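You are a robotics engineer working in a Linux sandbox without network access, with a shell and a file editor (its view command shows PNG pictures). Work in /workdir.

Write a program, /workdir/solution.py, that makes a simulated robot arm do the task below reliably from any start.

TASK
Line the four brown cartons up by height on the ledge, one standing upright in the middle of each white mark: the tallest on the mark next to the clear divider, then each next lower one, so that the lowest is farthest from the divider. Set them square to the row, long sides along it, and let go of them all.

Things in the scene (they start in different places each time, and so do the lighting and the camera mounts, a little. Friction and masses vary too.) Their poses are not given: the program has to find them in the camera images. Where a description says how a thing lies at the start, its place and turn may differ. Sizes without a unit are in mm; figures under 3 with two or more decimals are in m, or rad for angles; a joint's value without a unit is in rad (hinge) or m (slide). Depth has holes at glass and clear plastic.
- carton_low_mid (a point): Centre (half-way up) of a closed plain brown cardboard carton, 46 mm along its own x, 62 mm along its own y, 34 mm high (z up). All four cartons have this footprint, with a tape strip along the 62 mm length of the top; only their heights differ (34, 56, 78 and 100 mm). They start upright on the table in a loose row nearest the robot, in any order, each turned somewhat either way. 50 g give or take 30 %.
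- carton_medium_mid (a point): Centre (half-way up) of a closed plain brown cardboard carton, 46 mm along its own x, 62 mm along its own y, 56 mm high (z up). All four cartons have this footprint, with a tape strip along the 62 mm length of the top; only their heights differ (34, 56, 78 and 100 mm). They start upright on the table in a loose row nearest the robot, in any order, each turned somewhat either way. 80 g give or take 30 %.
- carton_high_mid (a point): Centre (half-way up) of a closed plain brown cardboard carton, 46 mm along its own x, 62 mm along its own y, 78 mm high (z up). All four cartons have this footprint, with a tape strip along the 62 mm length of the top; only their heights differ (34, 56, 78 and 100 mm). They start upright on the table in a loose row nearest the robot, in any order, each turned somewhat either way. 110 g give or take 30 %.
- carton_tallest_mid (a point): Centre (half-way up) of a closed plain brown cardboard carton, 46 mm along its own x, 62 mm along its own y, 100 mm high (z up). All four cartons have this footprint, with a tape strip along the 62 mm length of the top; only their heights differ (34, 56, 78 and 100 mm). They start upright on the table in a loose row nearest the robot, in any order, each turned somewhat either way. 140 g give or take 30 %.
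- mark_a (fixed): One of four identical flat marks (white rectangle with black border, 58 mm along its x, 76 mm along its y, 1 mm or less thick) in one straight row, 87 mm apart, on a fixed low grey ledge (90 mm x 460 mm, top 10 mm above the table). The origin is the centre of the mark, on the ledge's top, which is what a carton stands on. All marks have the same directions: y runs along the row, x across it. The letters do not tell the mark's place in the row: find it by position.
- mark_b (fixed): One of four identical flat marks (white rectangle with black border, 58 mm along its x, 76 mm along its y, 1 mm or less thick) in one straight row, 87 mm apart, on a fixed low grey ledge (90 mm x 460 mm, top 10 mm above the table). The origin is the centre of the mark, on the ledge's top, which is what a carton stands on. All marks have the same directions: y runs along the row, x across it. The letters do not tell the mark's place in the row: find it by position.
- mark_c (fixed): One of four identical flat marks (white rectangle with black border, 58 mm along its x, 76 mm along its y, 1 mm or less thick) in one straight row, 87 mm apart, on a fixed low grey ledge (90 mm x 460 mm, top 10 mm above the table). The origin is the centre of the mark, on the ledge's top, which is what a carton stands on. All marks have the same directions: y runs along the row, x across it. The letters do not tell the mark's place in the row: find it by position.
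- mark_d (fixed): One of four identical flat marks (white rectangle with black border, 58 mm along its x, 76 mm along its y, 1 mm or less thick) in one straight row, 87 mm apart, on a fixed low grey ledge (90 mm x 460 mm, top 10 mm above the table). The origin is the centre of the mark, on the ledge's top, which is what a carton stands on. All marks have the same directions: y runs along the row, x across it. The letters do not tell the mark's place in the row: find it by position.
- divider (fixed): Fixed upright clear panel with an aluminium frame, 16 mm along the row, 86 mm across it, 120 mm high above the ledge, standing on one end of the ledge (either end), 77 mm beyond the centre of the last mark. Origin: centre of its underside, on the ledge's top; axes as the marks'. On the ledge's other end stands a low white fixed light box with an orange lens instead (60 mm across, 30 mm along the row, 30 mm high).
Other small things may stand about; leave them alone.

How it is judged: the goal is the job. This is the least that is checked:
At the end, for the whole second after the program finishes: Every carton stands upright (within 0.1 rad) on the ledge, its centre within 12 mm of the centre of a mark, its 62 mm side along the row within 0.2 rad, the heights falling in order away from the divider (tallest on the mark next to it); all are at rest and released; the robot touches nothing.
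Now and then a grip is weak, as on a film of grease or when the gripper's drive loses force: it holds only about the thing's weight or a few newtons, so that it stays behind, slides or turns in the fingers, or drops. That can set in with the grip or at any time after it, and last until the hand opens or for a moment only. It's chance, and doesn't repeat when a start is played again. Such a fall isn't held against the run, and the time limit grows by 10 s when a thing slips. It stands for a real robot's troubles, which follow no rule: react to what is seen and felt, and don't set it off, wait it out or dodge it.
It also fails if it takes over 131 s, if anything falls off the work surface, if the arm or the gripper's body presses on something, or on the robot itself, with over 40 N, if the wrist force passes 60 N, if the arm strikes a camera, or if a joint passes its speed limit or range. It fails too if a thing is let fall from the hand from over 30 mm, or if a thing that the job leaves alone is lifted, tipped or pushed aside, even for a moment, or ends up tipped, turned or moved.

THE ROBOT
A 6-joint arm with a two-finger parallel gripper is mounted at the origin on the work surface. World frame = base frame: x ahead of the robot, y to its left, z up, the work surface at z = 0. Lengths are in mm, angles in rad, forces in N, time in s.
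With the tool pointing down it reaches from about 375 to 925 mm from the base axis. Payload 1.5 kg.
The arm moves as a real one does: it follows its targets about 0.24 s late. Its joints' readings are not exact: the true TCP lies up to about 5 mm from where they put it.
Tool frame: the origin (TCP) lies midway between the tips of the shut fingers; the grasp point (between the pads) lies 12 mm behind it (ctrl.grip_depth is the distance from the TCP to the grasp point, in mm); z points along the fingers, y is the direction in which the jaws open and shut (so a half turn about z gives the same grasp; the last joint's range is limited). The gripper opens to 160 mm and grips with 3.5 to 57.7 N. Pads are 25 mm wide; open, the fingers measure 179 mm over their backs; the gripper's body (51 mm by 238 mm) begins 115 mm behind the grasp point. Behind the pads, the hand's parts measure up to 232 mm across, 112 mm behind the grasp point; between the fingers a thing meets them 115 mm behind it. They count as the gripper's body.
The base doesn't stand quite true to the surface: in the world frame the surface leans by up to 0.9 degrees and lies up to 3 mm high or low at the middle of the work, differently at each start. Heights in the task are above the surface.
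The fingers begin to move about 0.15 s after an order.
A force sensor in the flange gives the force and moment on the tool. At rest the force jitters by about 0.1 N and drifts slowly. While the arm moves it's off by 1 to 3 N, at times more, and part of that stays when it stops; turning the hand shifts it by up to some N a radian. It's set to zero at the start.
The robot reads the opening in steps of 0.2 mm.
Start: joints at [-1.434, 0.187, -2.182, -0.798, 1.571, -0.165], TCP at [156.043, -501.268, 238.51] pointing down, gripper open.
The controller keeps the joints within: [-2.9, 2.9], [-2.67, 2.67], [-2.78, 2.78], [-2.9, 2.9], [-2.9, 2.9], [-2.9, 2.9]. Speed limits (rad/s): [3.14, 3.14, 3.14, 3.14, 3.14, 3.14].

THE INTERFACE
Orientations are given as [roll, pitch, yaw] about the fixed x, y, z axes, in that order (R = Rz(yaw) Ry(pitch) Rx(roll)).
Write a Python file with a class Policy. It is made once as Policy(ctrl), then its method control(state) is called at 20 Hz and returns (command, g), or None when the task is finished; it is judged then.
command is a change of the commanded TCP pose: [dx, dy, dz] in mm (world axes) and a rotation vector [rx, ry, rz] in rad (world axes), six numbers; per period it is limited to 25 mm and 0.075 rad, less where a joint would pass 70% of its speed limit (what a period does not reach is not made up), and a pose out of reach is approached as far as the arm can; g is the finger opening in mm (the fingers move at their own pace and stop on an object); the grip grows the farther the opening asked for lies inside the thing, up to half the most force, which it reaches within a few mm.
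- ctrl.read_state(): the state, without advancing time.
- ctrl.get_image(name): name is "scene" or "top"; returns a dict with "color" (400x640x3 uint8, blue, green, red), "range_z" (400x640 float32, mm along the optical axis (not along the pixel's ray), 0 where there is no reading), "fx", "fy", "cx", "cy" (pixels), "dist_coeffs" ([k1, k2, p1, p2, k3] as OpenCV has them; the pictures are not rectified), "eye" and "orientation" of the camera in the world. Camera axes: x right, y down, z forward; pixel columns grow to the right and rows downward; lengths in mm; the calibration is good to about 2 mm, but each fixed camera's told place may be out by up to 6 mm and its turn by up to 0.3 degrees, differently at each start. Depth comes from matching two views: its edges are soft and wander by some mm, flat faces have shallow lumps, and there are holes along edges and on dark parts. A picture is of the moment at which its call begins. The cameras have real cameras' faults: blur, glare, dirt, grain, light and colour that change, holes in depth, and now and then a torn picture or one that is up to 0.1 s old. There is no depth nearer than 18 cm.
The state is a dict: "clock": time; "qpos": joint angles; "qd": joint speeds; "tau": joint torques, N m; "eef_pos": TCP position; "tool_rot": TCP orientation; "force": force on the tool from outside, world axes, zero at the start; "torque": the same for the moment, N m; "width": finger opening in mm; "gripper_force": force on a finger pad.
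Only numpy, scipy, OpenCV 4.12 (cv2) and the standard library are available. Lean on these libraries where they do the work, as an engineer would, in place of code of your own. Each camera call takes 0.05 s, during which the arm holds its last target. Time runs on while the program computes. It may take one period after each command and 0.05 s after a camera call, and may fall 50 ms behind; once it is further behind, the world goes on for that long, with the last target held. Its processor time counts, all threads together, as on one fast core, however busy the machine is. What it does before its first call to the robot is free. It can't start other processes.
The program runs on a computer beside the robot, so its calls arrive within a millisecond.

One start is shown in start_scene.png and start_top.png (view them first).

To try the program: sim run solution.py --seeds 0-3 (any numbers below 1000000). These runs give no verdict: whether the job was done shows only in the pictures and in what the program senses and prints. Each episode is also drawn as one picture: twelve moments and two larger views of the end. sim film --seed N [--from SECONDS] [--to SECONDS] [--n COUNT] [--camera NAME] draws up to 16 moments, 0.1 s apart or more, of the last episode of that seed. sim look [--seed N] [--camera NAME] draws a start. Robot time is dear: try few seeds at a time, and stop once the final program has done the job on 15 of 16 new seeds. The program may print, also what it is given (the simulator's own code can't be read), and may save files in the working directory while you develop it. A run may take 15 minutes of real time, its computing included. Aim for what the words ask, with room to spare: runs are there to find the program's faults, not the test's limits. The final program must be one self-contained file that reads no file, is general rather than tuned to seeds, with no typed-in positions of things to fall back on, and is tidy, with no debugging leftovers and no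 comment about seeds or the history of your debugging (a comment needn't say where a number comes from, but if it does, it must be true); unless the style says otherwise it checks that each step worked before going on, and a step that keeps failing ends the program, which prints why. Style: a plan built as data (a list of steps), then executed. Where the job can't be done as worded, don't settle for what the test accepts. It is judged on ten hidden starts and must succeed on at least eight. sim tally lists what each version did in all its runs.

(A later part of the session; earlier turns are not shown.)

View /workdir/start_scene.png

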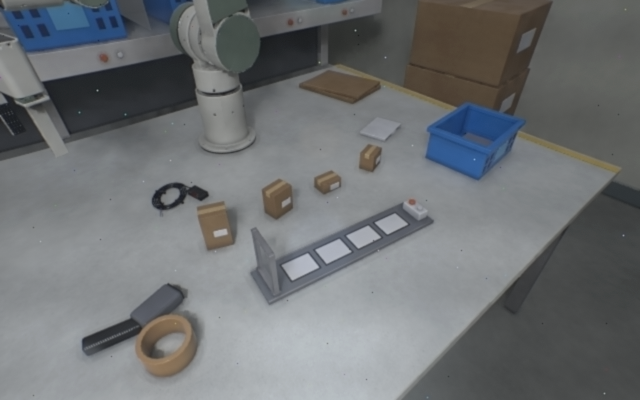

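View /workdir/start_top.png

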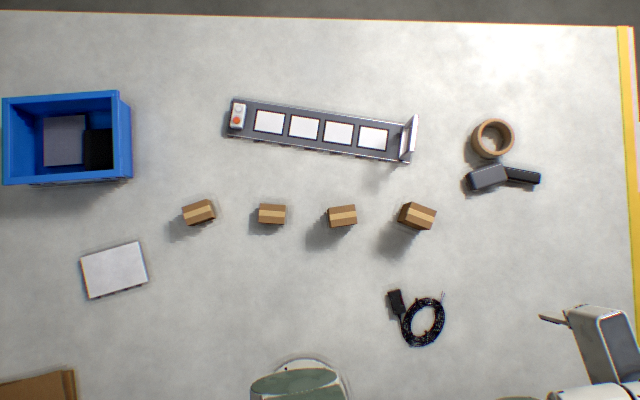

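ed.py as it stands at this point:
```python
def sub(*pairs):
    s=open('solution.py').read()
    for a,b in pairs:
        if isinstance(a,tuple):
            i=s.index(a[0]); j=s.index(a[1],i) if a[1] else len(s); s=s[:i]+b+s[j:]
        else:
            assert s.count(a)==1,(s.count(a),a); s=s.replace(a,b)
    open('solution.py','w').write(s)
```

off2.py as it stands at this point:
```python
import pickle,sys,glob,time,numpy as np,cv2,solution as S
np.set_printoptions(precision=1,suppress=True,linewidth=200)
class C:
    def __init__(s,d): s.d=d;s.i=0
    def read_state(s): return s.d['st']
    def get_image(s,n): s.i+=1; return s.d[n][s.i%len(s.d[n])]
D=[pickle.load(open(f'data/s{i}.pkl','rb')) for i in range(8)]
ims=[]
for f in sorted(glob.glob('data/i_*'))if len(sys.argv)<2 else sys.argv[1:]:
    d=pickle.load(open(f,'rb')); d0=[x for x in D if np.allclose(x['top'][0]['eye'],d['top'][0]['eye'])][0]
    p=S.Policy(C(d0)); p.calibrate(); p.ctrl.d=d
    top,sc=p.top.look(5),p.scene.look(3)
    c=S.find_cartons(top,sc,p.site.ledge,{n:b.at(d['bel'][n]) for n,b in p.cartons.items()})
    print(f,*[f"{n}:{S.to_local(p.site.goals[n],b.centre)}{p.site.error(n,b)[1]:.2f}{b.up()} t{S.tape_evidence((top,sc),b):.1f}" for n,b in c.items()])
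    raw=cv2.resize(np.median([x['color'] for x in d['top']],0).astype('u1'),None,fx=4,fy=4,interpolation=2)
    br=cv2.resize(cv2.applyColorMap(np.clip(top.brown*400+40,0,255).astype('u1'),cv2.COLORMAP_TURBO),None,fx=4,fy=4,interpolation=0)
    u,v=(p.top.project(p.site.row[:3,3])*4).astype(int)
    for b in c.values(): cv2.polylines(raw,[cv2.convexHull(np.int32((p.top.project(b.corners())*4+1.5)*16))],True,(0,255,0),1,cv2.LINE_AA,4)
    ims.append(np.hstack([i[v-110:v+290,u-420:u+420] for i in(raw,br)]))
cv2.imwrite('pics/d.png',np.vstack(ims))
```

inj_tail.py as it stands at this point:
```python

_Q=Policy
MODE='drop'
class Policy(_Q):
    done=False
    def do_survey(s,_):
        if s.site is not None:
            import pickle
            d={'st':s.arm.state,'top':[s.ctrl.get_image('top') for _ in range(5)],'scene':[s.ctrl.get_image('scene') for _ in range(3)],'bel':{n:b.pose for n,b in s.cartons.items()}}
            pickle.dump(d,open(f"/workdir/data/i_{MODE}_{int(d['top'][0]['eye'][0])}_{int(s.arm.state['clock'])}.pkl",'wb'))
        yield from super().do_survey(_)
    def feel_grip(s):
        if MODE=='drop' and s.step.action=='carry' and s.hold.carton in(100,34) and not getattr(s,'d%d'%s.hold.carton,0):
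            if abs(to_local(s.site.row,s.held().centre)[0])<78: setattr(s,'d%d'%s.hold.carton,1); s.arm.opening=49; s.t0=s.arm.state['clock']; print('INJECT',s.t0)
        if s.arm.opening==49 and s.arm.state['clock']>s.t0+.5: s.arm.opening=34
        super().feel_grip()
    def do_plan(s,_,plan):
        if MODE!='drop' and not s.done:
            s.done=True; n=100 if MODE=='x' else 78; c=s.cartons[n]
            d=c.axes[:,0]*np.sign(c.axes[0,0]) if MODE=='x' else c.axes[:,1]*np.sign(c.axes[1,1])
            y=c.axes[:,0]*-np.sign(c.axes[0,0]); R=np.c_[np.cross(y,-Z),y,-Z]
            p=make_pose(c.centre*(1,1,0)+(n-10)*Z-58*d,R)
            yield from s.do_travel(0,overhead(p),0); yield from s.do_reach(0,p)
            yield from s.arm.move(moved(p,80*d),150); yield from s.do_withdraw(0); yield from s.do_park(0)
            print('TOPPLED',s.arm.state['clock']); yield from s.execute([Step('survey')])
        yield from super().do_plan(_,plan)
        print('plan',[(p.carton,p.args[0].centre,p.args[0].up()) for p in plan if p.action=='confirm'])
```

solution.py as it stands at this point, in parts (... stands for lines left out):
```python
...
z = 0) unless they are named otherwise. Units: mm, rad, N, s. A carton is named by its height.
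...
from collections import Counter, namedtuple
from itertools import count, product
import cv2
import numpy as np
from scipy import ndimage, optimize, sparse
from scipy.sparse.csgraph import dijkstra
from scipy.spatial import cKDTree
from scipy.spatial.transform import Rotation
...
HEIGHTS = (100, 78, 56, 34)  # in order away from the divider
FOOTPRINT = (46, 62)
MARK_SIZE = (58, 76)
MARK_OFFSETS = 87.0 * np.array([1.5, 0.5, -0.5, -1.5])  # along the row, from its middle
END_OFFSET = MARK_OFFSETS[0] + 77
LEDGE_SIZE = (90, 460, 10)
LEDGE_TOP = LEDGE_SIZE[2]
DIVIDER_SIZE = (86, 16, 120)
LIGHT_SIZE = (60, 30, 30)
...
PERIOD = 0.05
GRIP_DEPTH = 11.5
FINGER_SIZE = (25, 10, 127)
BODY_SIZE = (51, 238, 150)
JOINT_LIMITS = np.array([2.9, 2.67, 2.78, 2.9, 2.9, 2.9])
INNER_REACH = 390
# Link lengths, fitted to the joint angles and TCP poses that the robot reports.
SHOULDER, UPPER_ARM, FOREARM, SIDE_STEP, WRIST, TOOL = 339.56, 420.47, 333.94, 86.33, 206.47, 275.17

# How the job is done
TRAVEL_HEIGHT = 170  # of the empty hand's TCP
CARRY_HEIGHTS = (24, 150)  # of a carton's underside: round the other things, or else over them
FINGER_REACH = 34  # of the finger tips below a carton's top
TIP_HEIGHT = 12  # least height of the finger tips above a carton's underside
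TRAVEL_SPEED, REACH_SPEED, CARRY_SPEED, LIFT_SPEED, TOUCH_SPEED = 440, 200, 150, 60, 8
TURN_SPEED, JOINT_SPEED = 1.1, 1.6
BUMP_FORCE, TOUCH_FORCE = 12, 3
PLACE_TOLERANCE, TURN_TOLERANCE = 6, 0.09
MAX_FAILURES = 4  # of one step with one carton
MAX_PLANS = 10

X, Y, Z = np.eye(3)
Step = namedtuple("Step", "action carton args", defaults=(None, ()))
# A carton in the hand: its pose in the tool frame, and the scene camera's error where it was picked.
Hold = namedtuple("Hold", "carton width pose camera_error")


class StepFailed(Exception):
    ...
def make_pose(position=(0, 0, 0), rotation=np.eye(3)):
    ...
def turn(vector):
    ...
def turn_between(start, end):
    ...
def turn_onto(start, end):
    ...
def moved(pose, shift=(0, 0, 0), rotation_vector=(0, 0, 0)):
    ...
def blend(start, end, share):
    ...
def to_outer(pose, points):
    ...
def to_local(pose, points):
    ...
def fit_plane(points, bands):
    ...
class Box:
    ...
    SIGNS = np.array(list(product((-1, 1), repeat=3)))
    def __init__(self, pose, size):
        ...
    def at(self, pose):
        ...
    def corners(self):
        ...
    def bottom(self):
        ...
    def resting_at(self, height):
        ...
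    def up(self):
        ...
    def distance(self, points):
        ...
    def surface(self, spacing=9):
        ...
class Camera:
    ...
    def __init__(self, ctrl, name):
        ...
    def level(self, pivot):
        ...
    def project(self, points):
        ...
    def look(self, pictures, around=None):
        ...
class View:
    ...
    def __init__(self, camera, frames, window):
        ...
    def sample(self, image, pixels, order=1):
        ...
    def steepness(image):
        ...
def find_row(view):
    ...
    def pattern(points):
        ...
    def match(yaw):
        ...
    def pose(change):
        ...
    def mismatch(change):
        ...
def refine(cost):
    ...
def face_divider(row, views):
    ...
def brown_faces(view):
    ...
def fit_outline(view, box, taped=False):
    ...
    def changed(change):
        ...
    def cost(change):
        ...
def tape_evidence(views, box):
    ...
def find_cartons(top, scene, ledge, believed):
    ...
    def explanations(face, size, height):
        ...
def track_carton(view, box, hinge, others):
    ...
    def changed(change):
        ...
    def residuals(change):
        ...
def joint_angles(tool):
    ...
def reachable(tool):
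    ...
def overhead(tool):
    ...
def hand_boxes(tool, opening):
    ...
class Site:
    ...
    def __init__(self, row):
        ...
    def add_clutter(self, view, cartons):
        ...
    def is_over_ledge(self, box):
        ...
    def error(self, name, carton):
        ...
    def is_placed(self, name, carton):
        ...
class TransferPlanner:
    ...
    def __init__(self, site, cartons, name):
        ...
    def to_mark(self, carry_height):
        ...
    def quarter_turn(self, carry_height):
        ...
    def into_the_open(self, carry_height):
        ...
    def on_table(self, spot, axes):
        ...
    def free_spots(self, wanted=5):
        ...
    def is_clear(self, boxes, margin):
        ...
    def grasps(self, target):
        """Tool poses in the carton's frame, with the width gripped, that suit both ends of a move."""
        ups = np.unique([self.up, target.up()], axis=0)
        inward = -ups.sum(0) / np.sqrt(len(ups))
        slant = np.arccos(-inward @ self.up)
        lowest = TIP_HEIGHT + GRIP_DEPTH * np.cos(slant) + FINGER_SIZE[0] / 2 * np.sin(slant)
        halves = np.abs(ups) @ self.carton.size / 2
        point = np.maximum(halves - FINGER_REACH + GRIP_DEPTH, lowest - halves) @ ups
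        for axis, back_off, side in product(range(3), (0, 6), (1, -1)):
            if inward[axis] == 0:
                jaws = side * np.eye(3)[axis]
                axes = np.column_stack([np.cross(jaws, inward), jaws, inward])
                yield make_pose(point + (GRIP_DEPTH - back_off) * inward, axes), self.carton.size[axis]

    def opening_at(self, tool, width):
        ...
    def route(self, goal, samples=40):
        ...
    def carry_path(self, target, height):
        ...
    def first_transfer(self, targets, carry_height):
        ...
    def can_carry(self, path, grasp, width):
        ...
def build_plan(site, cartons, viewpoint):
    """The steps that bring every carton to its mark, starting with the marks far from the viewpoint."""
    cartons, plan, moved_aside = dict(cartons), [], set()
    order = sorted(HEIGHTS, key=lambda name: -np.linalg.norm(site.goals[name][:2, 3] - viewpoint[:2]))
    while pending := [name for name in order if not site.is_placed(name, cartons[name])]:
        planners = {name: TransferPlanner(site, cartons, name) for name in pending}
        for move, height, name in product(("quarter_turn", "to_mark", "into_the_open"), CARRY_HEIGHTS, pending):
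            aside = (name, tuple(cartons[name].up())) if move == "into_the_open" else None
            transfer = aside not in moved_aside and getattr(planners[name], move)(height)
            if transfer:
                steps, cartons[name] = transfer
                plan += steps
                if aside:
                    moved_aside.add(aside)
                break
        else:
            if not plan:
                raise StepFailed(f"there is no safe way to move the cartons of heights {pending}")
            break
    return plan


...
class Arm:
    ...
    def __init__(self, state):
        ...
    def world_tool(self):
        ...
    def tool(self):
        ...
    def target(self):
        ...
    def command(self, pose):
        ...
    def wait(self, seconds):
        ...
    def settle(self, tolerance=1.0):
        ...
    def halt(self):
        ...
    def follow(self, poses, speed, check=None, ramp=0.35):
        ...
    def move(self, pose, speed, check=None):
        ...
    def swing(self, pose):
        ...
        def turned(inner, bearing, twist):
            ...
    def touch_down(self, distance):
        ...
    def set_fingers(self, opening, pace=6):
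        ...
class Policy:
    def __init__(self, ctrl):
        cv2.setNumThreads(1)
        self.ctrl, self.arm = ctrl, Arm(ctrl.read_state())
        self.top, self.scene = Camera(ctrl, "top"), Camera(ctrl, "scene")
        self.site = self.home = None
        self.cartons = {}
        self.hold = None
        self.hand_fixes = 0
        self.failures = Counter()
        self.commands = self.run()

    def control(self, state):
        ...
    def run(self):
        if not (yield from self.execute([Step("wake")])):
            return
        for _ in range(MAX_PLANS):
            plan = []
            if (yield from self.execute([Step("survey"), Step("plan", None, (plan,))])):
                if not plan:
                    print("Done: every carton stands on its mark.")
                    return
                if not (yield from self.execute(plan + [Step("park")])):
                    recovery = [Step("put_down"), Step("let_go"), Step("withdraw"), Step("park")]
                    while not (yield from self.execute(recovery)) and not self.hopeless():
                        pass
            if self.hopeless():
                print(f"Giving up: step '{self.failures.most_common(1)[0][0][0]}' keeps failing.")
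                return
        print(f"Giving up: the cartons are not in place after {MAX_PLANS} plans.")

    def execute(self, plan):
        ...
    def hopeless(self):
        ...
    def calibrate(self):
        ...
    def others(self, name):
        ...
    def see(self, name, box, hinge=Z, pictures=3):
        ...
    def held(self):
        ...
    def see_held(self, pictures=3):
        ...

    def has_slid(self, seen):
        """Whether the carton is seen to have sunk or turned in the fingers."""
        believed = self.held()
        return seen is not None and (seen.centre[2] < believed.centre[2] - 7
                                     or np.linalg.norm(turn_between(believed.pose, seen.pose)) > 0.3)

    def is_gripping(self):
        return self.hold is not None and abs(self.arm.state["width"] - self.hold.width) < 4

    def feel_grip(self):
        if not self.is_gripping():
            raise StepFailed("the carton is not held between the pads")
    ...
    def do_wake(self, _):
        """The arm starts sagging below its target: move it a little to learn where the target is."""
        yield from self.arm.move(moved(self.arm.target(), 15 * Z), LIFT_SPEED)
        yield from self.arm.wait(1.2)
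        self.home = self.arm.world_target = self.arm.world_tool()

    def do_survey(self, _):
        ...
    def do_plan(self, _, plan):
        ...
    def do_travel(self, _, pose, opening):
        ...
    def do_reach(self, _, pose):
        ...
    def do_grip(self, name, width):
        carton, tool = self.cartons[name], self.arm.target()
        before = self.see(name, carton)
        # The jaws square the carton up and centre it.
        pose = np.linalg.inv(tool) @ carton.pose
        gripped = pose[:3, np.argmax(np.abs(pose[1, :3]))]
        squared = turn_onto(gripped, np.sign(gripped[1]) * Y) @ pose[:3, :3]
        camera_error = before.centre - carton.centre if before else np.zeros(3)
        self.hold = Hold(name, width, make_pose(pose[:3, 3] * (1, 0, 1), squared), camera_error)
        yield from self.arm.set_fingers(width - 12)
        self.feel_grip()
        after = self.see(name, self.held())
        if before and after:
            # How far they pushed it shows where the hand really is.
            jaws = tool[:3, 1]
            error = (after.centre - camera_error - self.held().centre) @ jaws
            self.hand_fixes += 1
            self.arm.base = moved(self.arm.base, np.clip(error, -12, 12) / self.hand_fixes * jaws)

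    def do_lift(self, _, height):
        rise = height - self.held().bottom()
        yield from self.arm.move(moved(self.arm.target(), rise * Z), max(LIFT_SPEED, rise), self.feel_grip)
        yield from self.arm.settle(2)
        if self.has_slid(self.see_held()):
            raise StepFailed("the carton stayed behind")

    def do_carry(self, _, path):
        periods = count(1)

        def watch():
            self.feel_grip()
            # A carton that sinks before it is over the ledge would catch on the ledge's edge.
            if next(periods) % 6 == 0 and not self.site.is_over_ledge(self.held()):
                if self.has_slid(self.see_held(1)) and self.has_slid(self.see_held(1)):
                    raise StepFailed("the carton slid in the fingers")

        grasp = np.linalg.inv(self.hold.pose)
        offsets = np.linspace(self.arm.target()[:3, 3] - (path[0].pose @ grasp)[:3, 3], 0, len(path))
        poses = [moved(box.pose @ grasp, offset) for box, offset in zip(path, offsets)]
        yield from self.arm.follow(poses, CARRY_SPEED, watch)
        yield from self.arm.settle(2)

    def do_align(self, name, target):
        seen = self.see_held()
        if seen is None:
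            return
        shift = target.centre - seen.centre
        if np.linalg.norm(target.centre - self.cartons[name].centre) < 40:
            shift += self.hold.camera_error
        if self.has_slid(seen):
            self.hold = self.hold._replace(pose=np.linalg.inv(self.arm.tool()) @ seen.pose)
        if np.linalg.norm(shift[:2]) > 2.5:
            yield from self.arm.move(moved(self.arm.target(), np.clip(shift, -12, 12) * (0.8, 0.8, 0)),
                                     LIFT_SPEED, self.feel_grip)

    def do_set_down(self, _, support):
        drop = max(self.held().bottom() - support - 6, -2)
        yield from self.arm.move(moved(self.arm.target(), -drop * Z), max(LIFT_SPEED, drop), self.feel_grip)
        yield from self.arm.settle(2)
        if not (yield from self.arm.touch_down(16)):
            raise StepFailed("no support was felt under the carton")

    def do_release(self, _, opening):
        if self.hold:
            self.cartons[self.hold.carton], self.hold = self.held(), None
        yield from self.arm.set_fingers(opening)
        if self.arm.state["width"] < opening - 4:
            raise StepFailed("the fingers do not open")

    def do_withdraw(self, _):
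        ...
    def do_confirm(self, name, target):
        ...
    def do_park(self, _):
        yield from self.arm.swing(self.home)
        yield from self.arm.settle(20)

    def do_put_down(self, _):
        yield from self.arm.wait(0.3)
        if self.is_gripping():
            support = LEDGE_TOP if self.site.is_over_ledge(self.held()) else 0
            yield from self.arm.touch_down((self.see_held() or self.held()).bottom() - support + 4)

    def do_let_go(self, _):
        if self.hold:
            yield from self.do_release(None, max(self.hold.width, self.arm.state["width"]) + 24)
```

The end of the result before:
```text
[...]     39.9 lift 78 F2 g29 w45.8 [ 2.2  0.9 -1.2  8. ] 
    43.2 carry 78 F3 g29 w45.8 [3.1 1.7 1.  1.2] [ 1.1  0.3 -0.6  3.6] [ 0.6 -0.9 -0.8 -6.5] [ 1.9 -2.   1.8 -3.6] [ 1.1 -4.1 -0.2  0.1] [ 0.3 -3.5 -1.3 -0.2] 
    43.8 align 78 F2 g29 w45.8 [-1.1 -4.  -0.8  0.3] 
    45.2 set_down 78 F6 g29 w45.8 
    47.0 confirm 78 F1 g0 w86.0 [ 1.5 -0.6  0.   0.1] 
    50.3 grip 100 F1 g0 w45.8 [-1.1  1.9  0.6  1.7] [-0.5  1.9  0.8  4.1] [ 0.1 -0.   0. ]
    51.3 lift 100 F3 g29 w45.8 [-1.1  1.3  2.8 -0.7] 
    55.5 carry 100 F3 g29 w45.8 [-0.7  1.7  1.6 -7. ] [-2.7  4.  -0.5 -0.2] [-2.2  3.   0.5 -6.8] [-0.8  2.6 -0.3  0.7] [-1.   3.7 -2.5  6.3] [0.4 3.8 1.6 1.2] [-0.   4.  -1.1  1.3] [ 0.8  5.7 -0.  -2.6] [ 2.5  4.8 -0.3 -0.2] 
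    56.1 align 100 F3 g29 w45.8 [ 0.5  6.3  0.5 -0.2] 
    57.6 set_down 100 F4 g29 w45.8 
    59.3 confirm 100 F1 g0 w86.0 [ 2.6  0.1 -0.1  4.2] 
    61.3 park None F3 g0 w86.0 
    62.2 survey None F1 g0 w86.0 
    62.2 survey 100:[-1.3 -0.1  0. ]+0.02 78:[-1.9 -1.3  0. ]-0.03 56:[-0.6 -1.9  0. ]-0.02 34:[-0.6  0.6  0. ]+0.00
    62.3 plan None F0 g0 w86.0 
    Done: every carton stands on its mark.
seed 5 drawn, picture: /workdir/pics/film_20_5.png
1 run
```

```bash
cd /workdir; python3 - <<'E'
from ed import sub
sub(("        self.hand_fixes = 0\n","        self.base_weight = 0.25  # of all that is known about where the arm's base is\n"),
(("            # How far they pushed","    def do_lift"),'''            # How far they pushed it shows where the hand really is; a tall carton shows it best.
            jaws, weight = tool[:3, 1], (name / max(HEIGHTS))**2
            error = np.clip((after.centre - camera_error - self.held().centre) @ jaws, -12, 12)
            self.base_weight += weight
            self.arm.base = moved(self.arm.base, weight / self.base_weight * error * jaws)

'''),
(("        believed = self.held()\n        return seen is not None","    def is_gripping"),'''        if seen is None:
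            return False
        believed = self.held()
        angle = np.linalg.norm(turn_between(believed.pose, seen.pose))
        return seen.centre[2] < believed.centre[2] - 7 or angle > 0.2 + 8 / self.hold.carton

'''),
("            if next(periods) % 6 == 0 and not self.site.is_over_ledge(self.held()):","            if next(periods) % 6 == 0 and low and not self.site.is_over_ledge(self.held()):"),
("        periods = count(1)\n","        periods, low = count(1), path[0].bottom() < np.mean(CARRY_HEIGHTS)\n"),
("            yield from self.arm.touch_down((self.see_held() or self.held()).bottom() - support + 4)",
'''            gap = (self.see_held() or self.held()).bottom() - support
            if gap > 30:
                yield from self.arm.move(moved(self.arm.target(), (30 - gap) * Z), LIFT_SPEED)
            yield from self.arm.touch_down(min(gap, 30) + 4)'''),
("        if self.hold:\n            self.cartons[self.hold.carton], self.hold = self.held(), None\n","        self.cartons[self.hold.carton], self.hold = self.held(), None\n"),
("MAX_PLANS = 10\n","MAX_PLANS = 10\nLAST_START = 116  # after this, setting a carton straighter would overrun the time allowed\n"),
('''                if not plan:
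                    print("Done: every carton stands on its mark.")
                    return
''','''                distance, angle = np.max([self.site.error(*item) for item in self.cartons.items()], 0)
                accuracy = f"within {distance:.1f} mm and {angle:.2f} rad"
                if not plan:
                    print(f"Done: every carton stands on its mark, {accuracy}.")
                    return
                nearly = distance < 2 * PLACE_TOLERANCE and angle < 2 * TURN_TOLERANCE
                if nearly and self.arm.state["clock"] + len(plan) > LAST_START + 10:
                    print(f"Stopping: no time to set the cartons straighter; they are only {accuracy}.")
                    return
'''),
)
sub(("LAST_START = 116  # after this, setting a carton straighter would overrun the time allowed\n","TIME_LIMIT, STEP_TIME, CLOSING_TIME = 131, 1.1, 5\n"),
('''                if nearly and self.arm.state["clock"] + len(plan) > LAST_START + 10:''','''                if nearly and self.arm.state["clock"] + len(plan) * STEP_TIME + CLOSING_TIME > TIME_LIMIT:'''),
("        self.ctrl, self.arm = ctrl, Arm(ctrl.read_state())","        self.arm = Arm(ctrl.read_state())"),
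("        self.home = self.arm.world_target = self.arm.world_tool()","        self.world_home = self.arm.world_target = self.arm.world_tool()"),
("self.site = self.home = None","self.site = self.world_home = None"),
("self.arm.swing(self.home)","self.arm.swing(self.arm.base @ self.world_home)"))
E
sed -i '/hand_fixes/d' dev_tail.py; sed -i 's/s\.ctrl\./s.top.ctrl./g; s/<78:/<105:/; s/s.t0+.5/s.t0+.35/' inj_tail.py; sed -i 's/p\.ctrl\./p.top.ctrl./' off.py off2.py
python3 off2.py >/dev/null && cat solution.py dev_tail.py inj_tail.py > inj.py && sim run inj.py --seeds 2; sed -i "s/^MODE=.*/MODE='y'/" inj.py; sim run inj.py --seeds 6
```

```text
seed 2: stopped at 12.17 s: the force at the wrist passed 60 N (12.17 s, 0.62 s of it while the program computed)
  peaks (forces smoothed over 0.04 s; joint_speed as a share of its limit): {'wrist_N': 65.09, 'joint_speed': 0.27}
  printed:
    plan [(34, array([703.9,  78.3,  27. ]), array([0., 0., 1.])), (56, array([691.2,  -7.7,  38. ]), array([0., 0., 1.])), (78, array([678.4, -93.8,  49. ]), array([0., 0., 1.])), (100, array([ 665.7, -179.9,   60. ]), array([0., 0., 1.]))]
    INJECT 11.775
seed 2 drawn, picture: /workdir/pics/film_21_2.png
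1 run
seed 6: ran (62.39 s, 1.54 s of it while the program computed)
  peaks (forces smoothed over 0.04 s; joint_speed as a share of its limit): {'wrist_N': 11.04, 'joint_speed': 0.36}
  printed:
    TOPPLED 9.525
    10.9 survey 100:[-114.7 -365.7  -10. ]+0.35 78:[-207.2  -34.4  -10. ]+0.40 56:[-241.8  360.3  -10. ]-0.09 34:[-116.5  225.7  -10. ]+0.29
    plan [(100, array([606.9,  66.9,  60. ]), array([0., 0., 1.])), (78, array([603.2, -20. ,  49. ]), array([0., 0., 1.])), (56, array([ 599.6, -106.9,   38. ]), array([0., 0., 1.])), (34, array([ 596. , -193.9,   27. ]), array([0., 0., 1.]))]
    61.0 survey 100:[-1.9  1.2  0. ]+0.00 78:[0.  1.3 0. ]+0.03 56:[-0.4  2.   0. ]+0.03 34:[-1.2  0.   0. ]+0.03
    plan []
    Done: every carton stands on its mark, within 2.3 mm and 0.03 rad.
seed 6 drawn, picture: /workdir/pics/film_22_6.png
1 run
```

```bash
cd /workdir; sim film --seed 2 --from 11.6 --to 12.2 --n 6 --camera scene
```

```text
picture: /workdir/pics/part_0_2.png
```

View /workdir/pics/part_0_2.png

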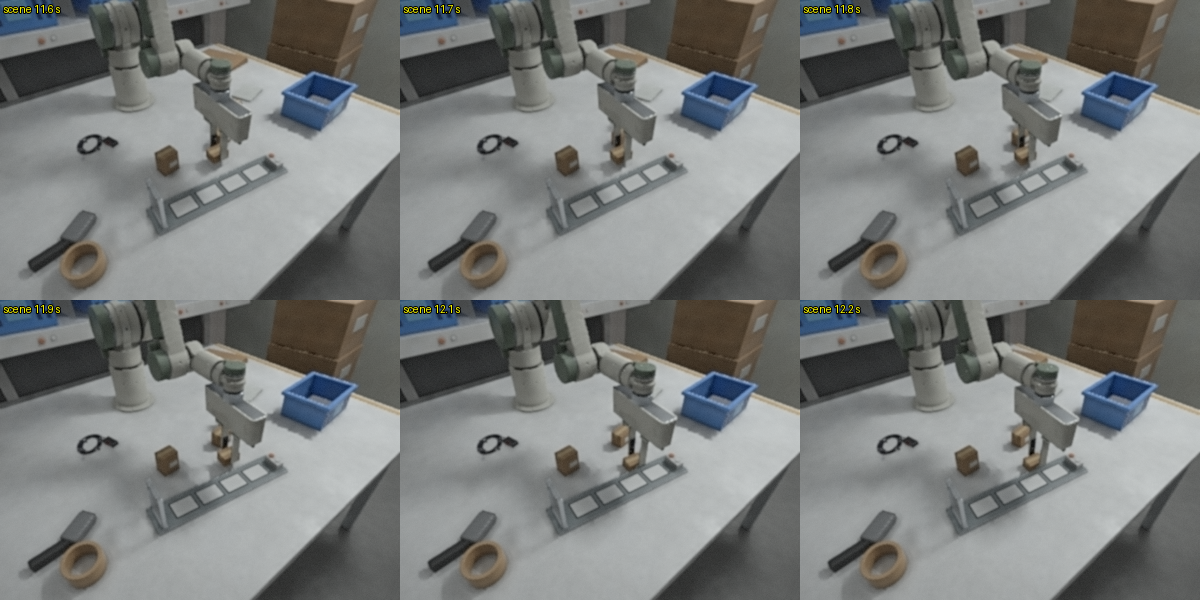

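```bash
cd /workdir; python3 - <<'E'
from ed import sub
sub((("CARRY_HEIGHTS = ","TIP_HEIGHT"),'''FINGER_REACH = 24  # of the finger tips below a carton's top
# Heights of a carton's underside as it goes round the other things, or else over them. One that
# slides must leave the fingers before it can be jammed against the ledge's edge.
CARRY_HEIGHTS = (LEDGE_TOP + FINGER_REACH + 8, 150)
'''),
("halves - FINGER_REACH + GRIP_DEPTH, lowest","halves - FINGER_REACH / np.cos(slant) + GRIP_DEPTH, lowest"),
("            # A carton that sinks before it is over the ledge would catch on the ledge's edge.\n","            # A sliding carton is put down on the table, but not across the ledge's edge.\n"),
(("    def do_set_down","        if not (yield from self.arm.touch_down(16))"),'''    def do_set_down(self, _, support):
        for gap in (16, 6):
            yield from self.lower_to(support + gap)
'''),
(("            gap = (self.see_held() or","    def do_let_go"),'''            yield from self.lower_to(support + 12)
            yield from self.arm.touch_down(16)

'''),
("    # Steps\n",'''    def lower_to(self, height):
        """Bring the held carton's underside down to a height, allowing for any slide that is seen."""
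        believed, seen = self.held(), self.see_held()
        sunk = max(believed.centre[2] - seen.centre[2] - 2, 0) if seen else 0
        drop = max(believed.bottom() - sunk - height, 0)
        yield from self.arm.move(moved(self.arm.target(), -drop * Z), max(LIFT_SPEED, drop), self.feel_grip)
        yield from self.arm.settle(2)

    # Steps
'''),
("    # Sensing\n","    # Helpers of the steps\n"))
E
sed -i "s/n=100 if MODE=='x' else 78/n=100/; s/80\*d),150/80*d),150 if MODE=='x' else 330/; s/(n-10)\*Z/(n-9)*Z/" inj_tail.py
python3 off.py | grep -c "'lift', 42.0), (.*'lift', 42.0), (.*'lift', 42.0), (.*'lift', 42.0)" && cat solution.py dev_tail.py inj_tail.py > inj.py && sim run inj.py --seeds 2; sed -i 's/<105:/<90:/' inj.py;  sim run inj.py --seeds 7; sed -i "s/^MODE=.*/MODE='y'/" inj.py; sim run inj.py --seeds 6
```

```text
8
seed 2: ran (106.38 s, 2.58 s of it while the program computed)
  peaks (forces smoothed over 0.04 s; joint_speed as a share of its limit): {'wrist_N': 8.66, 'joint_speed': 0.36}
  printed:
    plan [(34, array([703.9,  78.3,  27. ]), array([0., 0., 1.])), (56, array([691.2,  -7.7,  38. ]), array([0., 0., 1.])), (78, array([678.4, -93.8,  49. ]), array([0., 0., 1.])), (100, array([ 665.7, -179.9,   60. ]), array([0., 0., 1.]))]
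    INJECT 12.0083
    12.5 s: step 'carry' (34 mm carton) failed: the carton slid in the fingers.
    12.5 carry 34 F2 g0 w48.9 [ 1.4  2.9  0.8 -2.9] [ 3.2  2.6  0.5 -6.8] [ 1.7  0.6  1.9 -9. ] [ 1.4  0.9  2.5 -8.1] [-1.2  0.7  3.  -5.1] [ -0.8   0.4   3.3 -11.2] [  0.2   0.8   2.9 -10.7] [-1.3  0.8  2.1 -6.9] [-1.6 -0.8  1.6 -1.4] [-1.9  0.1  1.3 -4.9] [ -4.6   0.2 -36.7  -7. ] [-12.2   3.9 -36.4   3.8] 
    13.3 s: step 'put_down' failed: the carton is not held between the pads.
    13.3 put_down None F3 g0 w35.4 [-16.1   2.6 -36.9   1.6] 
    18.6 survey 100:[ 280.  -364.3  -10. ]-0.02 78:[171.7  57.6 -10. ]+0.22 56:[198.1 -85.6 -10. ]+0.31 34:[ 87.3  35.9 -10. ]+0.02
    plan [(34, array([703.9,  78.3,  27. ]), array([0., 0., 1.])), (56, array([691.2,  -7.7,  38. ]), array([0., 0., 1.])), (78, array([678.4, -93.8,  49. ]), array([0., 0., 1.])), (100, array([ 665.7, -179.9,   60. ]), array([0., 0., 1.]))]
    61.4 s: step 'carry' (100 mm carton) failed: the carton slid in the fingers.
    61.4 carry 100 F3 g11 w45.5 [-0.1  3.4 -1.6 -0.9] [ 0.9  4.2 -0.2  1.1] [0.8 2.4 1.1 4.4] [-0.9  1.4 -0.  -4. ] [-1.1  3.6 -1.1 -3. ] [-0.5  3.1 -1.5 -0.3] [-0.7  3.4 -0.  -2.6] [  0.5   5.4 -13.   -0.5] [  2.1  -1.5 -13.6  -4.5] 
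    69.0 survey 100:[ 121.2 -113.3  -10. ]+0.01 78:[0.6 0.3 0. ]-0.00 56:[-0.1 -1.5  0. ]+0.01 34:[-1.8 -1.3  0. ]+0.01
    plan [(100, array([ 665.7, -179.9,   60. ]), array([0., 0., 1.]))]
    INJECT 75.35
    76.0 s: step 'carry' (100 mm carton) failed: the carton slid in the fingers.
    76.0 carry 100 F3 g0 w35.4 [-0.5  0.1  0.5 -0.6] [-0.2  0.6 -0.1 -0. ] [ 0.1 -0.2  0.8 -2.9] [-16.8  28.3 -42.4   3. ] [-15.4  30.2 -25.8   6.4] 
    80.8 survey 100:[ 95.  -32.3 -10. ]-0.00 78:[0.6 0.5 0. ]+0.00 56:[-0.2 -1.4  0. ]+0.01 34:[-1.8 -1.2  0. ]+0.02
    plan [(100, array([ 665.7, -179.9,   60. ]), array([0., 0., 1.]))]
    85.7 s: step 'lift' (100 mm carton) failed: the carton is not held between the pads.
    85.7 lift 100 F2 g0 w36.1 
    90.5 survey 100:[ 96.1 -32.2 -10. ]+0.01 78:[0.6 0.3 0. ]+0.00 56:[-0.1 -1.4  0. ]+0.01 34:[-1.9 -1.2  0. ]+0.01
    plan [(100, array([ 665.7, -179.9,   60. ]), array([0., 0., 1.]))]
    105.0 survey 100:[-0.9  1.   0. ]+0.01 78:[0.5 0.6 0. ]+0.00 56:[-0.2 -1.4  0. ]+0.01 34:[-1.9 -1.4  0. ]+0.01
    plan []
    Done: every carton stands on its mark, within 2.3 mm and 0.01 rad.
seed 2 drawn, picture: /workdir/pics/film_23_2.png
1 run
seed 7: ran (83.77 s, 1.62 s of it while the program computed)
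  peaks (forces smoothed over 0.04 s; joint_speed as a share of its limit): {'wrist_N': 10.85, 'joint_speed': 0.39}
  printed:
    plan [(100, array([640.1, 145. ,  60. ]), array([0., 0., 1.])), (78, array([631.7,  58.4,  49. ]), array([0., 0., 1.])), (56, array([623.3, -28.2,  38. ]), array([0., 0., 1.])), (34, array([ 614.9, -114.8,   27. ]), array([0., 0., 1.]))]
    8.5 lift 100 F3 g10 w45.8 [-1.4 -1.1 -0.6 -2.6] 
    INJECT 9.7583
    10.2 s: step 'carry' (100 mm carton) failed: the carton slid in the fingers.
    10.2 carry 100 F3 g0 w48.9 [-0.9 -0.6 -0.7 -1.6] [-2.7 -2.2 -2.8 -2.3] [-1.5 -0.9 -4.  -3. ] [ -2.5   0.3 -41.1   2.4] [ -4.   12.3 -37.6  20.5] 
    11.0 s: step 'put_down' failed: the carton is not held between the pads.
    11.0 put_down None F3 g0 w35.4 [ -3.   -0.6 -41.2   1.4] 
    16.0 survey 100:[ -84.2 -144.4  -10. ]+0.22 78:[-149.6 -322.   -10. ]+0.49 56:[-240.8  291.2  -10. ]-0.41 34:[-177.8  129.3  -10. ]-0.21
    plan [(100, array([640.1, 145. ,  60. ]), array([0., 0., 1.])), (78, array([631.7,  58.4,  49. ]), array([0., 0., 1.])), (56, array([623.3, -28.2,  38. ]), array([0., 0., 1.])), (34, array([ 614.9, -114.8,   27. ]), array([0., 0., 1.]))]
    INJECT 61.5083
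    61.9 s: step 'carry' (34 mm carton) failed: the carton slid in the fingers.
    61.9 carry 34 F2 g0 w48.9 [-3.5  0.5 -0.7  1.5] [ -0.5   3.5   2.2 -13.8] [ -1.9   1.8   0.9 -11.2] [-0.3  1.6 -2.4  4.6] [ -1.6   2.4 -10.9  -2.5] [ -2.8 -11.3 -44.7 117.4] 
    62.7 s: step 'put_down' failed: the carton is not held between the pads.
    62.7 put_down None F4 g0 w35.4 [ -2.5  -3.4 -34.    8.4] 
    67.6 survey 100:[0.3 0.8 0. ]+0.02 78:[1.2 1.2 0. ]-0.01 56:[1.7 2.1 0. ]+0.02 34:[-71.6   4.8 -10. ]+0.03
    plan [(34, array([ 614.9, -114.8,   27. ]), array([0., 0., 1.]))]
    82.4 survey 100:[0.3 1.5 0. ]+0.02 78:[1.2 1.5 0. ]-0.00 56:[1.6 2.  0. ]+0.02 34:[ 4.6 -0.   0. ]+0.02
    plan []
    Done: every carton stands on its mark, within 4.6 mm and 0.02 rad.
seed 7 drawn, picture: /workdir/pics/film_24_7.png
1 run
seed 6: ran (65.61 s, 1.26 s of it while the program computed)
  peaks (forces smoothed over 0.04 s; joint_speed as a share of its limit): {'wrist_N': 11.9, 'joint_speed': 0.39}
  printed:
    TOPPLED 8.5333
    9.8 survey 100:[-136.6 -306.6  -10. ]+0.36 78:[-179.9  -95.   -10. ]+0.39 56:[-241.8  360.4  -10. ]-0.09 34:[-116.4  225.6  -10. ]+0.29
    plan [(100, array([606.9,  66.9,  60. ]), array([0., 0., 1.])), (78, array([603.2, -20. ,  49. ]), array([0., 0., 1.])), (56, array([ 599.6, -106.9,   38. ]), array([0., 0., 1.])), (34, array([ 596. , -193.9,   27. ]), array([0., 0., 1.]))]
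    64.3 survey 100:[-0.6  1.3  0. ]+0.01 78:[1.1 2.1 0. ]+0.00 56:[0.6 2.8 0. ]+0.00 34:[ 0.2 -0.1  0. ]+0.03
    plan []
    Done: every carton stands on its mark, within 2.9 mm and 0.03 rad.
seed 6 drawn, picture: /workdir/pics/film_25_6.png
1 run
```

```bash
cd /workdir; python3 - <<'E'
from ed import sub
sub(('''            yield from self.lower_to(support + 12)
            yield from self.arm.touch_down(16)
''','''            try:
                yield from self.lower_to(support + 12)
                yield from self.arm.touch_down(16)
            except StepFailed:
                if self.is_gripping():  # otherwise the carton has slid out and is down already
                    raise
'''),("MAX_FAILURES = 4 ","MAX_FAILURES = 5 "),("MAX_PLANS = 10","MAX_PLANS = 12"))
E
cat > off3.py <<'E'
exec(open('off2.py').read().split('ims=[]')[0])
rng=np.random.default_rng(0); from collections import Counter; res=Counter(); T=[]
for d in D:
    p=S.Policy(C(d)); p.calibrate(); eye=p.scene.pose[:3,3]
    plan=S.build_plan(p.site,p.cartons,eye); car=dict(p.cartons)
    for st in plan:
        if st.action=='confirm': car[st.carton]=st.args[0]
        if st.action!='carry': continue
        for mode in ('up','up','lie'):
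            for _ in range(50):
                b=st.args[0][rng.integers(15,40)]; R=S.turn(rng.normal()*.4*S.Z)@b.axes
                if mode=='lie': R=R@S.turn([S.X,S.Y,-S.X,-S.Y][rng.integers(4)]*np.pi/2)
                c=b.centre+rng.normal(size=3)*(8 if mode=='up' else 30)
                b=b.at(S.make_pose(c,R)); b=b.resting_at(10 if p.site.ledge.distance(c*(1,1,0)+S.Z)<0 else 0)
                if all(o.distance(b.surface()).min()>0 for o in [x for n,x in car.items() if n!=st.carton]+p.site.fittings): break
            t=time.process_time()
            try:
                pl=S.build_plan(p.site,{**car,st.carton:b},eye); cf=[s for s in pl if s.action=='confirm' and s.carton==st.carton]
                r=(len(cf),bool(p.site.is_placed(st.carton,cf[-1].args[0] if cf else b)),any(s.action=='lift' and s.args[0]>100 for s in pl))
            except S.StepFailed: r='fail'
            T.append(time.process_time()-t); res[mode,r]+=1
            if r=='fail' or not r[1]: print(mode,st.carton,S.to_local(p.site.row,b.centre),b.up())
print(res,np.percentile(T,[50,90,100]))
E
OMP_NUM_THREADS=1 python3 off3.py
cat solution.py dev_tail.py inj_tail.py | sed 's/<105:/<70:/; s/in(100,34)/in(100,78)/' > inj.py; sim run inj.py --seeds 4 | cut -c1-260
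```

```text
lie 78 [81.1 62.5 13. ] [1. 0. 0.]
lie 34 [-122.4   69.7   13. ] [-1. -0. -0.]
lie 78 [69.  48.8 13. ] [1. 0. 0.]
lie 100 [-34.5  40.2  23. ] [-1. -0. -0.]
Counter({('up', (1, True, False)): 64, ('lie', (2, True, False)): 15, ('lie', (3, True, False)): 12, ('lie', (1, False, False)): 3, ('lie', (1, False, True)): 1, ('lie', (3, True, True)): 1}) [0.1 0.3 1.1]
seed 4: stopped at 151.01 s: out of time (151.01 s, 2.9 s of it while the program computed)
  peaks (forces smoothed over 0.04 s; joint_speed as a share of its limit): {'wrist_N': 14.89, 'joint_speed': 0.4}
  printed:
    /workdir/inj.py:1019: RuntimeWarning: invalid value encountered in scalar divide
      print(f"{s.arm.state['clock']:.1f} survey",*[f"{n}:{to_local(s.site.goals[n],c.centre)}{np.arctan((lambda v:v[1]/v[0])(c.axes[:,0]@s.site.row[:3,:3])):+.2f}{'' if c.up()[2]==1 else c.up()}" for n,c in s.cartons.items()])
    plan [(34, array([658.8, 107.9,  27. ]), array([0., 0., 1.])), (56, array([645.3,  21.9,  38. ]), array([0., 0., 1.])), (78, array([631.9, -64. ,  49. ]), array([0., 0., 1.])), (100, array([ 618.4, -150. ,   60. ]), array([0., 0., 1.]))]
    9.3 s: step 'lift' (34 mm carton) failed: the carton is not held between the pads.
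    9.3 lift 34 F2 g0 w35.9 
    15.0 survey 100:[139.7  99.2 -10. ]-0.04 78:[162.4  15.2 -10. ]+0.53 56:[167.2 -45.2 -10. ]+0.26 34:[237.9 -80.4 -10. ]+0.18
    plan [(34, array([658.8, 107.9,  27. ]), array([0., 0., 1.])), (56, array([645.3,  21.9,  38. ]), array([0., 0., 1.])), (78, array([631.9, -64. ,  49. ]), array([0., 0., 1.])), (100, array([ 618.4, -150. ,   60. ]), array([0., 0., 1.]))]
    44.4 s: step 'lift' (78 mm carton) failed: the carton is not held between the pads.
    44.4 lift 78 F2 g0 w35.7 
    49.3 survey 100:[139.6  99.2 -10. ]-0.04 78:[163.6  15.1 -10. ]+0.54 56:[0.7 0.6 0. ]+0.00 34:[ 0.8 -0.   0. ]+0.01
    plan [(78, array([631.9, -64. ,  49. ]), array([0., 0., 1.])), (100, array([ 618.4, -150. ,   60. ]), array([0., 0., 1.]))]
    INJECT 55.8083
    56.6 carry 78 F3 g0 w34.2 [ 2.5 -0.5 -1.2  0.9] [ 0.8 -1.4 -1.3  3.4] [ 0.6 -2.2 -2.2 -1.7] 
    57.0 s: step 'set_down' (78 mm carton) failed: the carton is not held between the pads.
    57.0 set_down 78 F1 g0 w34.0 None 
    62.0 survey 100:[139.7  99.2 -10. ]-0.04 78:[111.    9.1 -26. ]+nan[-1. -0. -0.] 56:[0.7 0.6 0. ]+0.00 34:[ 0.8 -0.1  0. ]+0.00
    plan [(100, array([ 618.4, -150. ,   60. ]), array([0., 0., 1.])), (78, array([477.6, -47.9,  23. ]), array([-1., -0., -0.])), (78, array([477.6, -47.9,  39. ]), array([0., 0., 1.])), (78, array([631.9, -64. ,  49. ]), array([0., 0., 1.]))]
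    INJECT 68.7583
    69.6 carry 100 F3 g0 w34.2 [ 1.1 -0.8 -2.5  2.1] [ 1.7  0.1  0.7 -3.1] [ 1.6 -2.4  0.   1.7] [ 2.1 -3.4 -2.6 -1.3] 
    70.0 s: step 'set_down' (100 mm carton) failed: the carton is not held between the pads.
    70.0 set_down 100 F1 g0 w34.0 None 
    74.8 survey 100:[121.4  -0.  -37. ]+nan[-1. -0. -0.] 78:[110.9   9.8 -26. ]+nan[-1. -0. -0.] 56:[0.7 0.6 0. ]+0.00 34:[ 0.8 -0.   0. ]+0.00
    plan [(78, array([479.9,   9.6,  23. ]), array([-1., -0., -0.])), (78, array([479.9,   9.6,  39. ]), array([0., 0., 1.])), (78, array([631.9, -64. ,  49. ]), array([0., 0., 1.])), (100, array([ 463.9, -123.4,   23. ]), array([-1., -0., -0.])), (100, array(
seed 4 drawn, picture: /workdir/pics/film_26_4.png
1 run
```

View /workdir/pics/film_26_4.png

```bash
cd /workdir; sed -n '/^class Policy/,$p' solution.py; awk 'length>120' solution.py; wc -l solution.py
```

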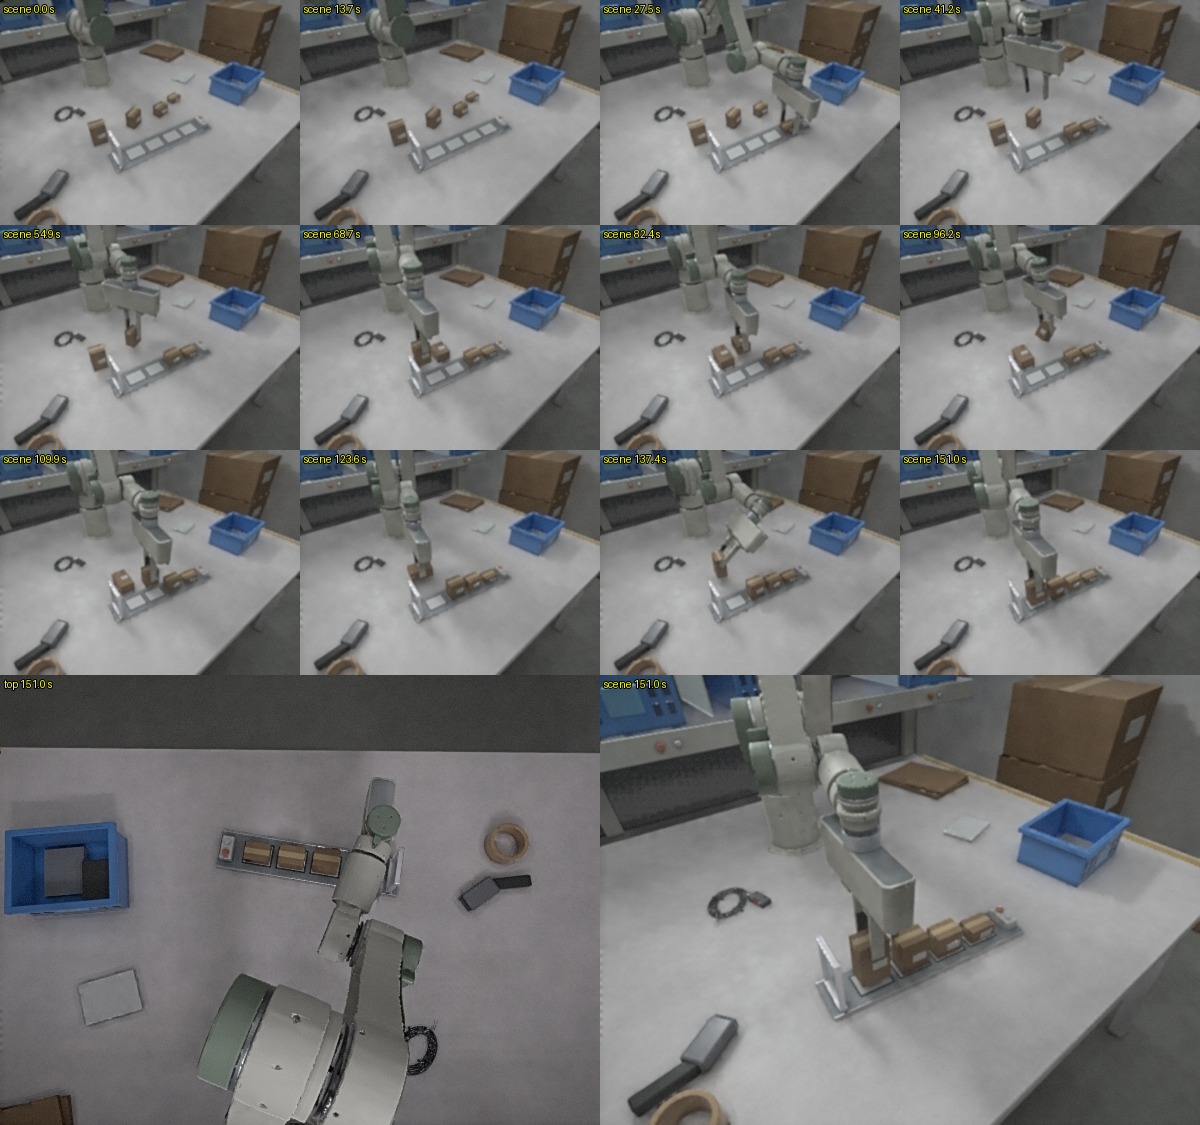

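```text
class Policy:
    def __init__(self, ctrl):
        cv2.setNumThreads(1)
        self.arm = Arm(ctrl.read_state())
        self.top, self.scene = Camera(ctrl, "top"), Camera(ctrl, "scene")
        self.site = self.world_home = None
        self.cartons = {}
        self.hold = None
        self.base_weight = 0.25  # of all that is known about where the arm's base is
        self.failures = Counter()
        self.commands = self.run()

    def control(self, state):
        self.arm.state = state
        return next(self.commands, None)

    def run(self):
        if not (yield from self.execute([Step("wake")])):
            return
        for _ in range(MAX_PLANS):
            plan = []
            if (yield from self.execute([Step("survey"), Step("plan", None, (plan,))])):
                distance, angle = np.max([self.site.error(*item) for item in self.cartons.items()], 0)
                accuracy = f"within {distance:.1f} mm and {angle:.2f} rad"
                if not plan:
                    print(f"Done: every carton stands on its mark, {accuracy}.")
                    return
                nearly = distance < 2 * PLACE_TOLERANCE and angle < 2 * TURN_TOLERANCE
                if nearly and self.arm.state["clock"] + len(plan) * STEP_TIME + CLOSING_TIME > TIME_LIMIT:
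                    print(f"Stopping: no time to set the cartons straighter; they are only {accuracy}.")
                    return
                if not (yield from self.execute(plan + [Step("park")])):
                    recovery = [Step("put_down"), Step("let_go"), Step("withdraw"), Step("park")]
                    while not (yield from self.execute(recovery)) and not self.hopeless():
                        pass
            if self.hopeless():
                print(f"Giving up: step '{self.failures.most_common(1)[0][0][0]}' keeps failing.")
                return
        print(f"Giving up: the cartons are not in place after {MAX_PLANS} plans.")

    def execute(self, plan):
        """Run the steps up to the first that fails. Returns whether all of them worked."""
        for step in plan:
            try:
                yield from getattr(self, "do_" + step.action)(step.carton, *step.args)
            except StepFailed as reason:
                subject = f" ({step.carton} mm carton)" if step.carton else ""
                print(f"{self.arm.state['clock']:.1f} s: step '{step.action}'{subject} failed: {reason}.")
                self.failures[step.action, step.carton] += 1
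                return False
        return True

    def hopeless(self):
        return max(self.failures.values(), default=0) >= MAX_FAILURES

    # Helpers of the steps

    def calibrate(self):
        """Find the site and the cartons, and bring both cameras and the arm into the table frame."""
        pivot = (INNER_REACH + 180) * X
        for camera in (self.top, self.scene):
            camera.level(pivot)
        top, scene = self.top.look(5), self.scene.look(5)
        site = Site(face_divider(find_row(top), (top, scene)))
        self.cartons = find_cartons(top, scene, site.ledge, {})
        site.add_clutter(top, self.cartons)
        pairs = [(box, track_carton(scene, box, Z, self.others(name))) for name, box in self.cartons.items()]
        shifts = [box.centre - seen.centre for box, seen in pairs if seen]
        if not shifts:
            raise StepFailed("the scene camera sees none of the cartons")
        self.scene.pose = moved(self.scene.pose, np.median(shifts, 0))
        bases = [camera.pose @ np.linalg.inv(camera.world_pose) for camera in (self.top, self.scene)]
        base = blend(*bases, 0.5)
        # The surface's height is better known from the robot's mounting than from the cameras.
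        self.arm.base = moved(base, -0.75 * to_outer(base, pivot)[2] * Z)
        self.site = site

    def others(self, name):
        return [box for other, box in self.cartons.items() if other != name]

    def see(self, name, box, hinge=Z, pictures=3):
        """A carton near a given pose as the scene camera sees it, or None."""
        return track_carton(self.scene.look(pictures, box), box, hinge, self.others(name) + self.site.fittings)

    def held(self):
        """Where the carton in the hand is believed to be."""
        return self.cartons[self.hold.carton].at(self.arm.tool() @ self.hold.pose)

    def see_held(self, pictures=3):
        return self.see(self.hold.carton, self.held(), self.arm.tool()[:3, 1], pictures)

    def has_slid(self, seen):
        """Whether the carton is seen to have sunk or turned in the fingers."""
        if seen is None:
            return False
        believed = self.held()
        angle = np.linalg.norm(turn_between(believed.pose, seen.pose))
        return seen.centre[2] < believed.centre[2] - 7 or angle > 0.2 + 8 / self.hold.carton

    def is_gripping(self):
        return self.hold is not None and abs(self.arm.state["width"] - self.hold.width) < 4

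    def feel_grip(self):
        if not self.is_gripping():
            raise StepFailed("the carton is not held between the pads")

    def lower_to(self, height):
        """Bring the held carton's underside down to a height, allowing for any slide that is seen."""
        believed, seen = self.held(), self.see_held()
        sunk = max(believed.centre[2] - seen.centre[2] - 2, 0) if seen else 0
        drop = max(believed.bottom() - sunk - height, 0)
        yield from self.arm.move(moved(self.arm.target(), -drop * Z), max(LIFT_SPEED, drop), self.feel_grip)
        yield from self.arm.settle(2)

    # Steps

    def do_wake(self, _):
        """The arm starts sagging below its target: move it a little to learn where the target is."""
        yield from self.arm.move(moved(self.arm.target(), 15 * Z), LIFT_SPEED)
        yield from self.arm.wait(1.2)
        self.world_home = self.arm.world_target = self.arm.world_tool()

    def do_survey(self, _):
        yield from self.arm.wait(0.1)
        if self.site is None:
            self.calibrate()
        else:
            self.cartons = find_cartons(self.top.look(5), self.scene.look(3), self.site.ledge, self.cartons)
        yield from self.arm.wait(PERIOD)

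    def do_plan(self, _, plan):
        plan += build_plan(self.site, self.cartons, self.scene.pose[:3, 3])
        yield from self.arm.wait(PERIOD)

    def do_travel(self, _, pose, opening):
        self.arm.opening = opening
        yield from self.arm.swing(pose)
        yield from self.arm.settle(8)

    def do_reach(self, _, pose):
        yield from self.arm.move(pose, REACH_SPEED)
        yield from self.arm.settle(3)

    def do_grip(self, name, width):
        carton, tool = self.cartons[name], self.arm.target()
        before = self.see(name, carton)
        # The jaws square the carton up and centre it.
        pose = np.linalg.inv(tool) @ carton.pose
        gripped = pose[:3, np.argmax(np.abs(pose[1, :3]))]
        squared = turn_onto(gripped, np.sign(gripped[1]) * Y) @ pose[:3, :3]
        camera_error = before.centre - carton.centre if before else np.zeros(3)
        self.hold = Hold(name, width, make_pose(pose[:3, 3] * (1, 0, 1), squared), camera_error)
        yield from self.arm.set_fingers(width - 12)
        self.feel_grip()
        after = self.see(name, self.held())
        if before and after:
            # How far they pushed it shows where the hand really is; a tall carton shows it best.
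            jaws, weight = tool[:3, 1], (name / max(HEIGHTS))**2
            error = np.clip((after.centre - camera_error - self.held().centre) @ jaws, -12, 12)
            self.base_weight += weight
            self.arm.base = moved(self.arm.base, weight / self.base_weight * error * jaws)

    def do_lift(self, _, height):
        rise = height - self.held().bottom()
        yield from self.arm.move(moved(self.arm.target(), rise * Z), max(LIFT_SPEED, rise), self.feel_grip)
        yield from self.arm.settle(2)
        if self.has_slid(self.see_held()):
            raise StepFailed("the carton stayed behind")

    def do_carry(self, _, path):
        periods, low = count(1), path[0].bottom() < np.mean(CARRY_HEIGHTS)

        def watch():
            self.feel_grip()
            # A sliding carton is put down on the table, but not across the ledge's edge.
            if next(periods) % 6 == 0 and low and not self.site.is_over_ledge(self.held()):
                if self.has_slid(self.see_held(1)) and self.has_slid(self.see_held(1)):
                    raise StepFailed("the carton slid in the fingers")

        grasp = np.linalg.inv(self.hold.pose)
        offsets = np.linspace(self.arm.target()[:3, 3] - (path[0].pose @ grasp)[:3, 3], 0, len(path))
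        poses = [moved(box.pose @ grasp, offset) for box, offset in zip(path, offsets)]
        yield from self.arm.follow(poses, CARRY_SPEED, watch)
        yield from self.arm.settle(2)

    def do_align(self, name, target):
        seen = self.see_held()
        if seen is None:
            return
        shift = target.centre - seen.centre
        if np.linalg.norm(target.centre - self.cartons[name].centre) < 40:
            shift += self.hold.camera_error
        if self.has_slid(seen):
            self.hold = self.hold._replace(pose=np.linalg.inv(self.arm.tool()) @ seen.pose)
        if np.linalg.norm(shift[:2]) > 2.5:
            yield from self.arm.move(moved(self.arm.target(), np.clip(shift, -12, 12) * (0.8, 0.8, 0)),
                                     LIFT_SPEED, self.feel_grip)

    def do_set_down(self, _, support):
        for gap in (16, 6):
            yield from self.lower_to(support + gap)
        if not (yield from self.arm.touch_down(16)):
            raise StepFailed("no support was felt under the carton")

    def do_release(self, _, opening):
        self.cartons[self.hold.carton], self.hold = self.held(), None
        yield from self.arm.set_fingers(opening)
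        if self.arm.state["width"] < opening - 4:
            raise StepFailed("the fingers do not open")

    def do_withdraw(self, _):
        yield from self.arm.move(overhead(self.arm.target()), 1.5 * REACH_SPEED)
        yield from self.arm.settle(15)

    def do_confirm(self, name, target):
        self.cartons[name] = target
        seen = self.see(name, target)
        yield from self.arm.wait(PERIOD)
        if not seen or np.linalg.norm(seen.centre - target.centre) > 8:
            raise StepFailed("the carton is not seen where it was put")

    def do_park(self, _):
        yield from self.arm.swing(self.arm.base @ self.world_home)
        yield from self.arm.settle(20)

    def do_put_down(self, _):
        yield from self.arm.wait(0.3)
        if self.is_gripping():
            support = LEDGE_TOP if self.site.is_over_ledge(self.held()) else 0
            try:
                yield from self.lower_to(support + 12)
                yield from self.arm.touch_down(16)
            except StepFailed:
                if self.is_gripping():  # otherwise the carton has slid out and is down already
                    raise

    def do_let_go(self, _):
        if self.hold:
            yield from self.do_release(None, max(self.hold.width, self.arm.state["width"]) + 24)
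1003 solution.py
```

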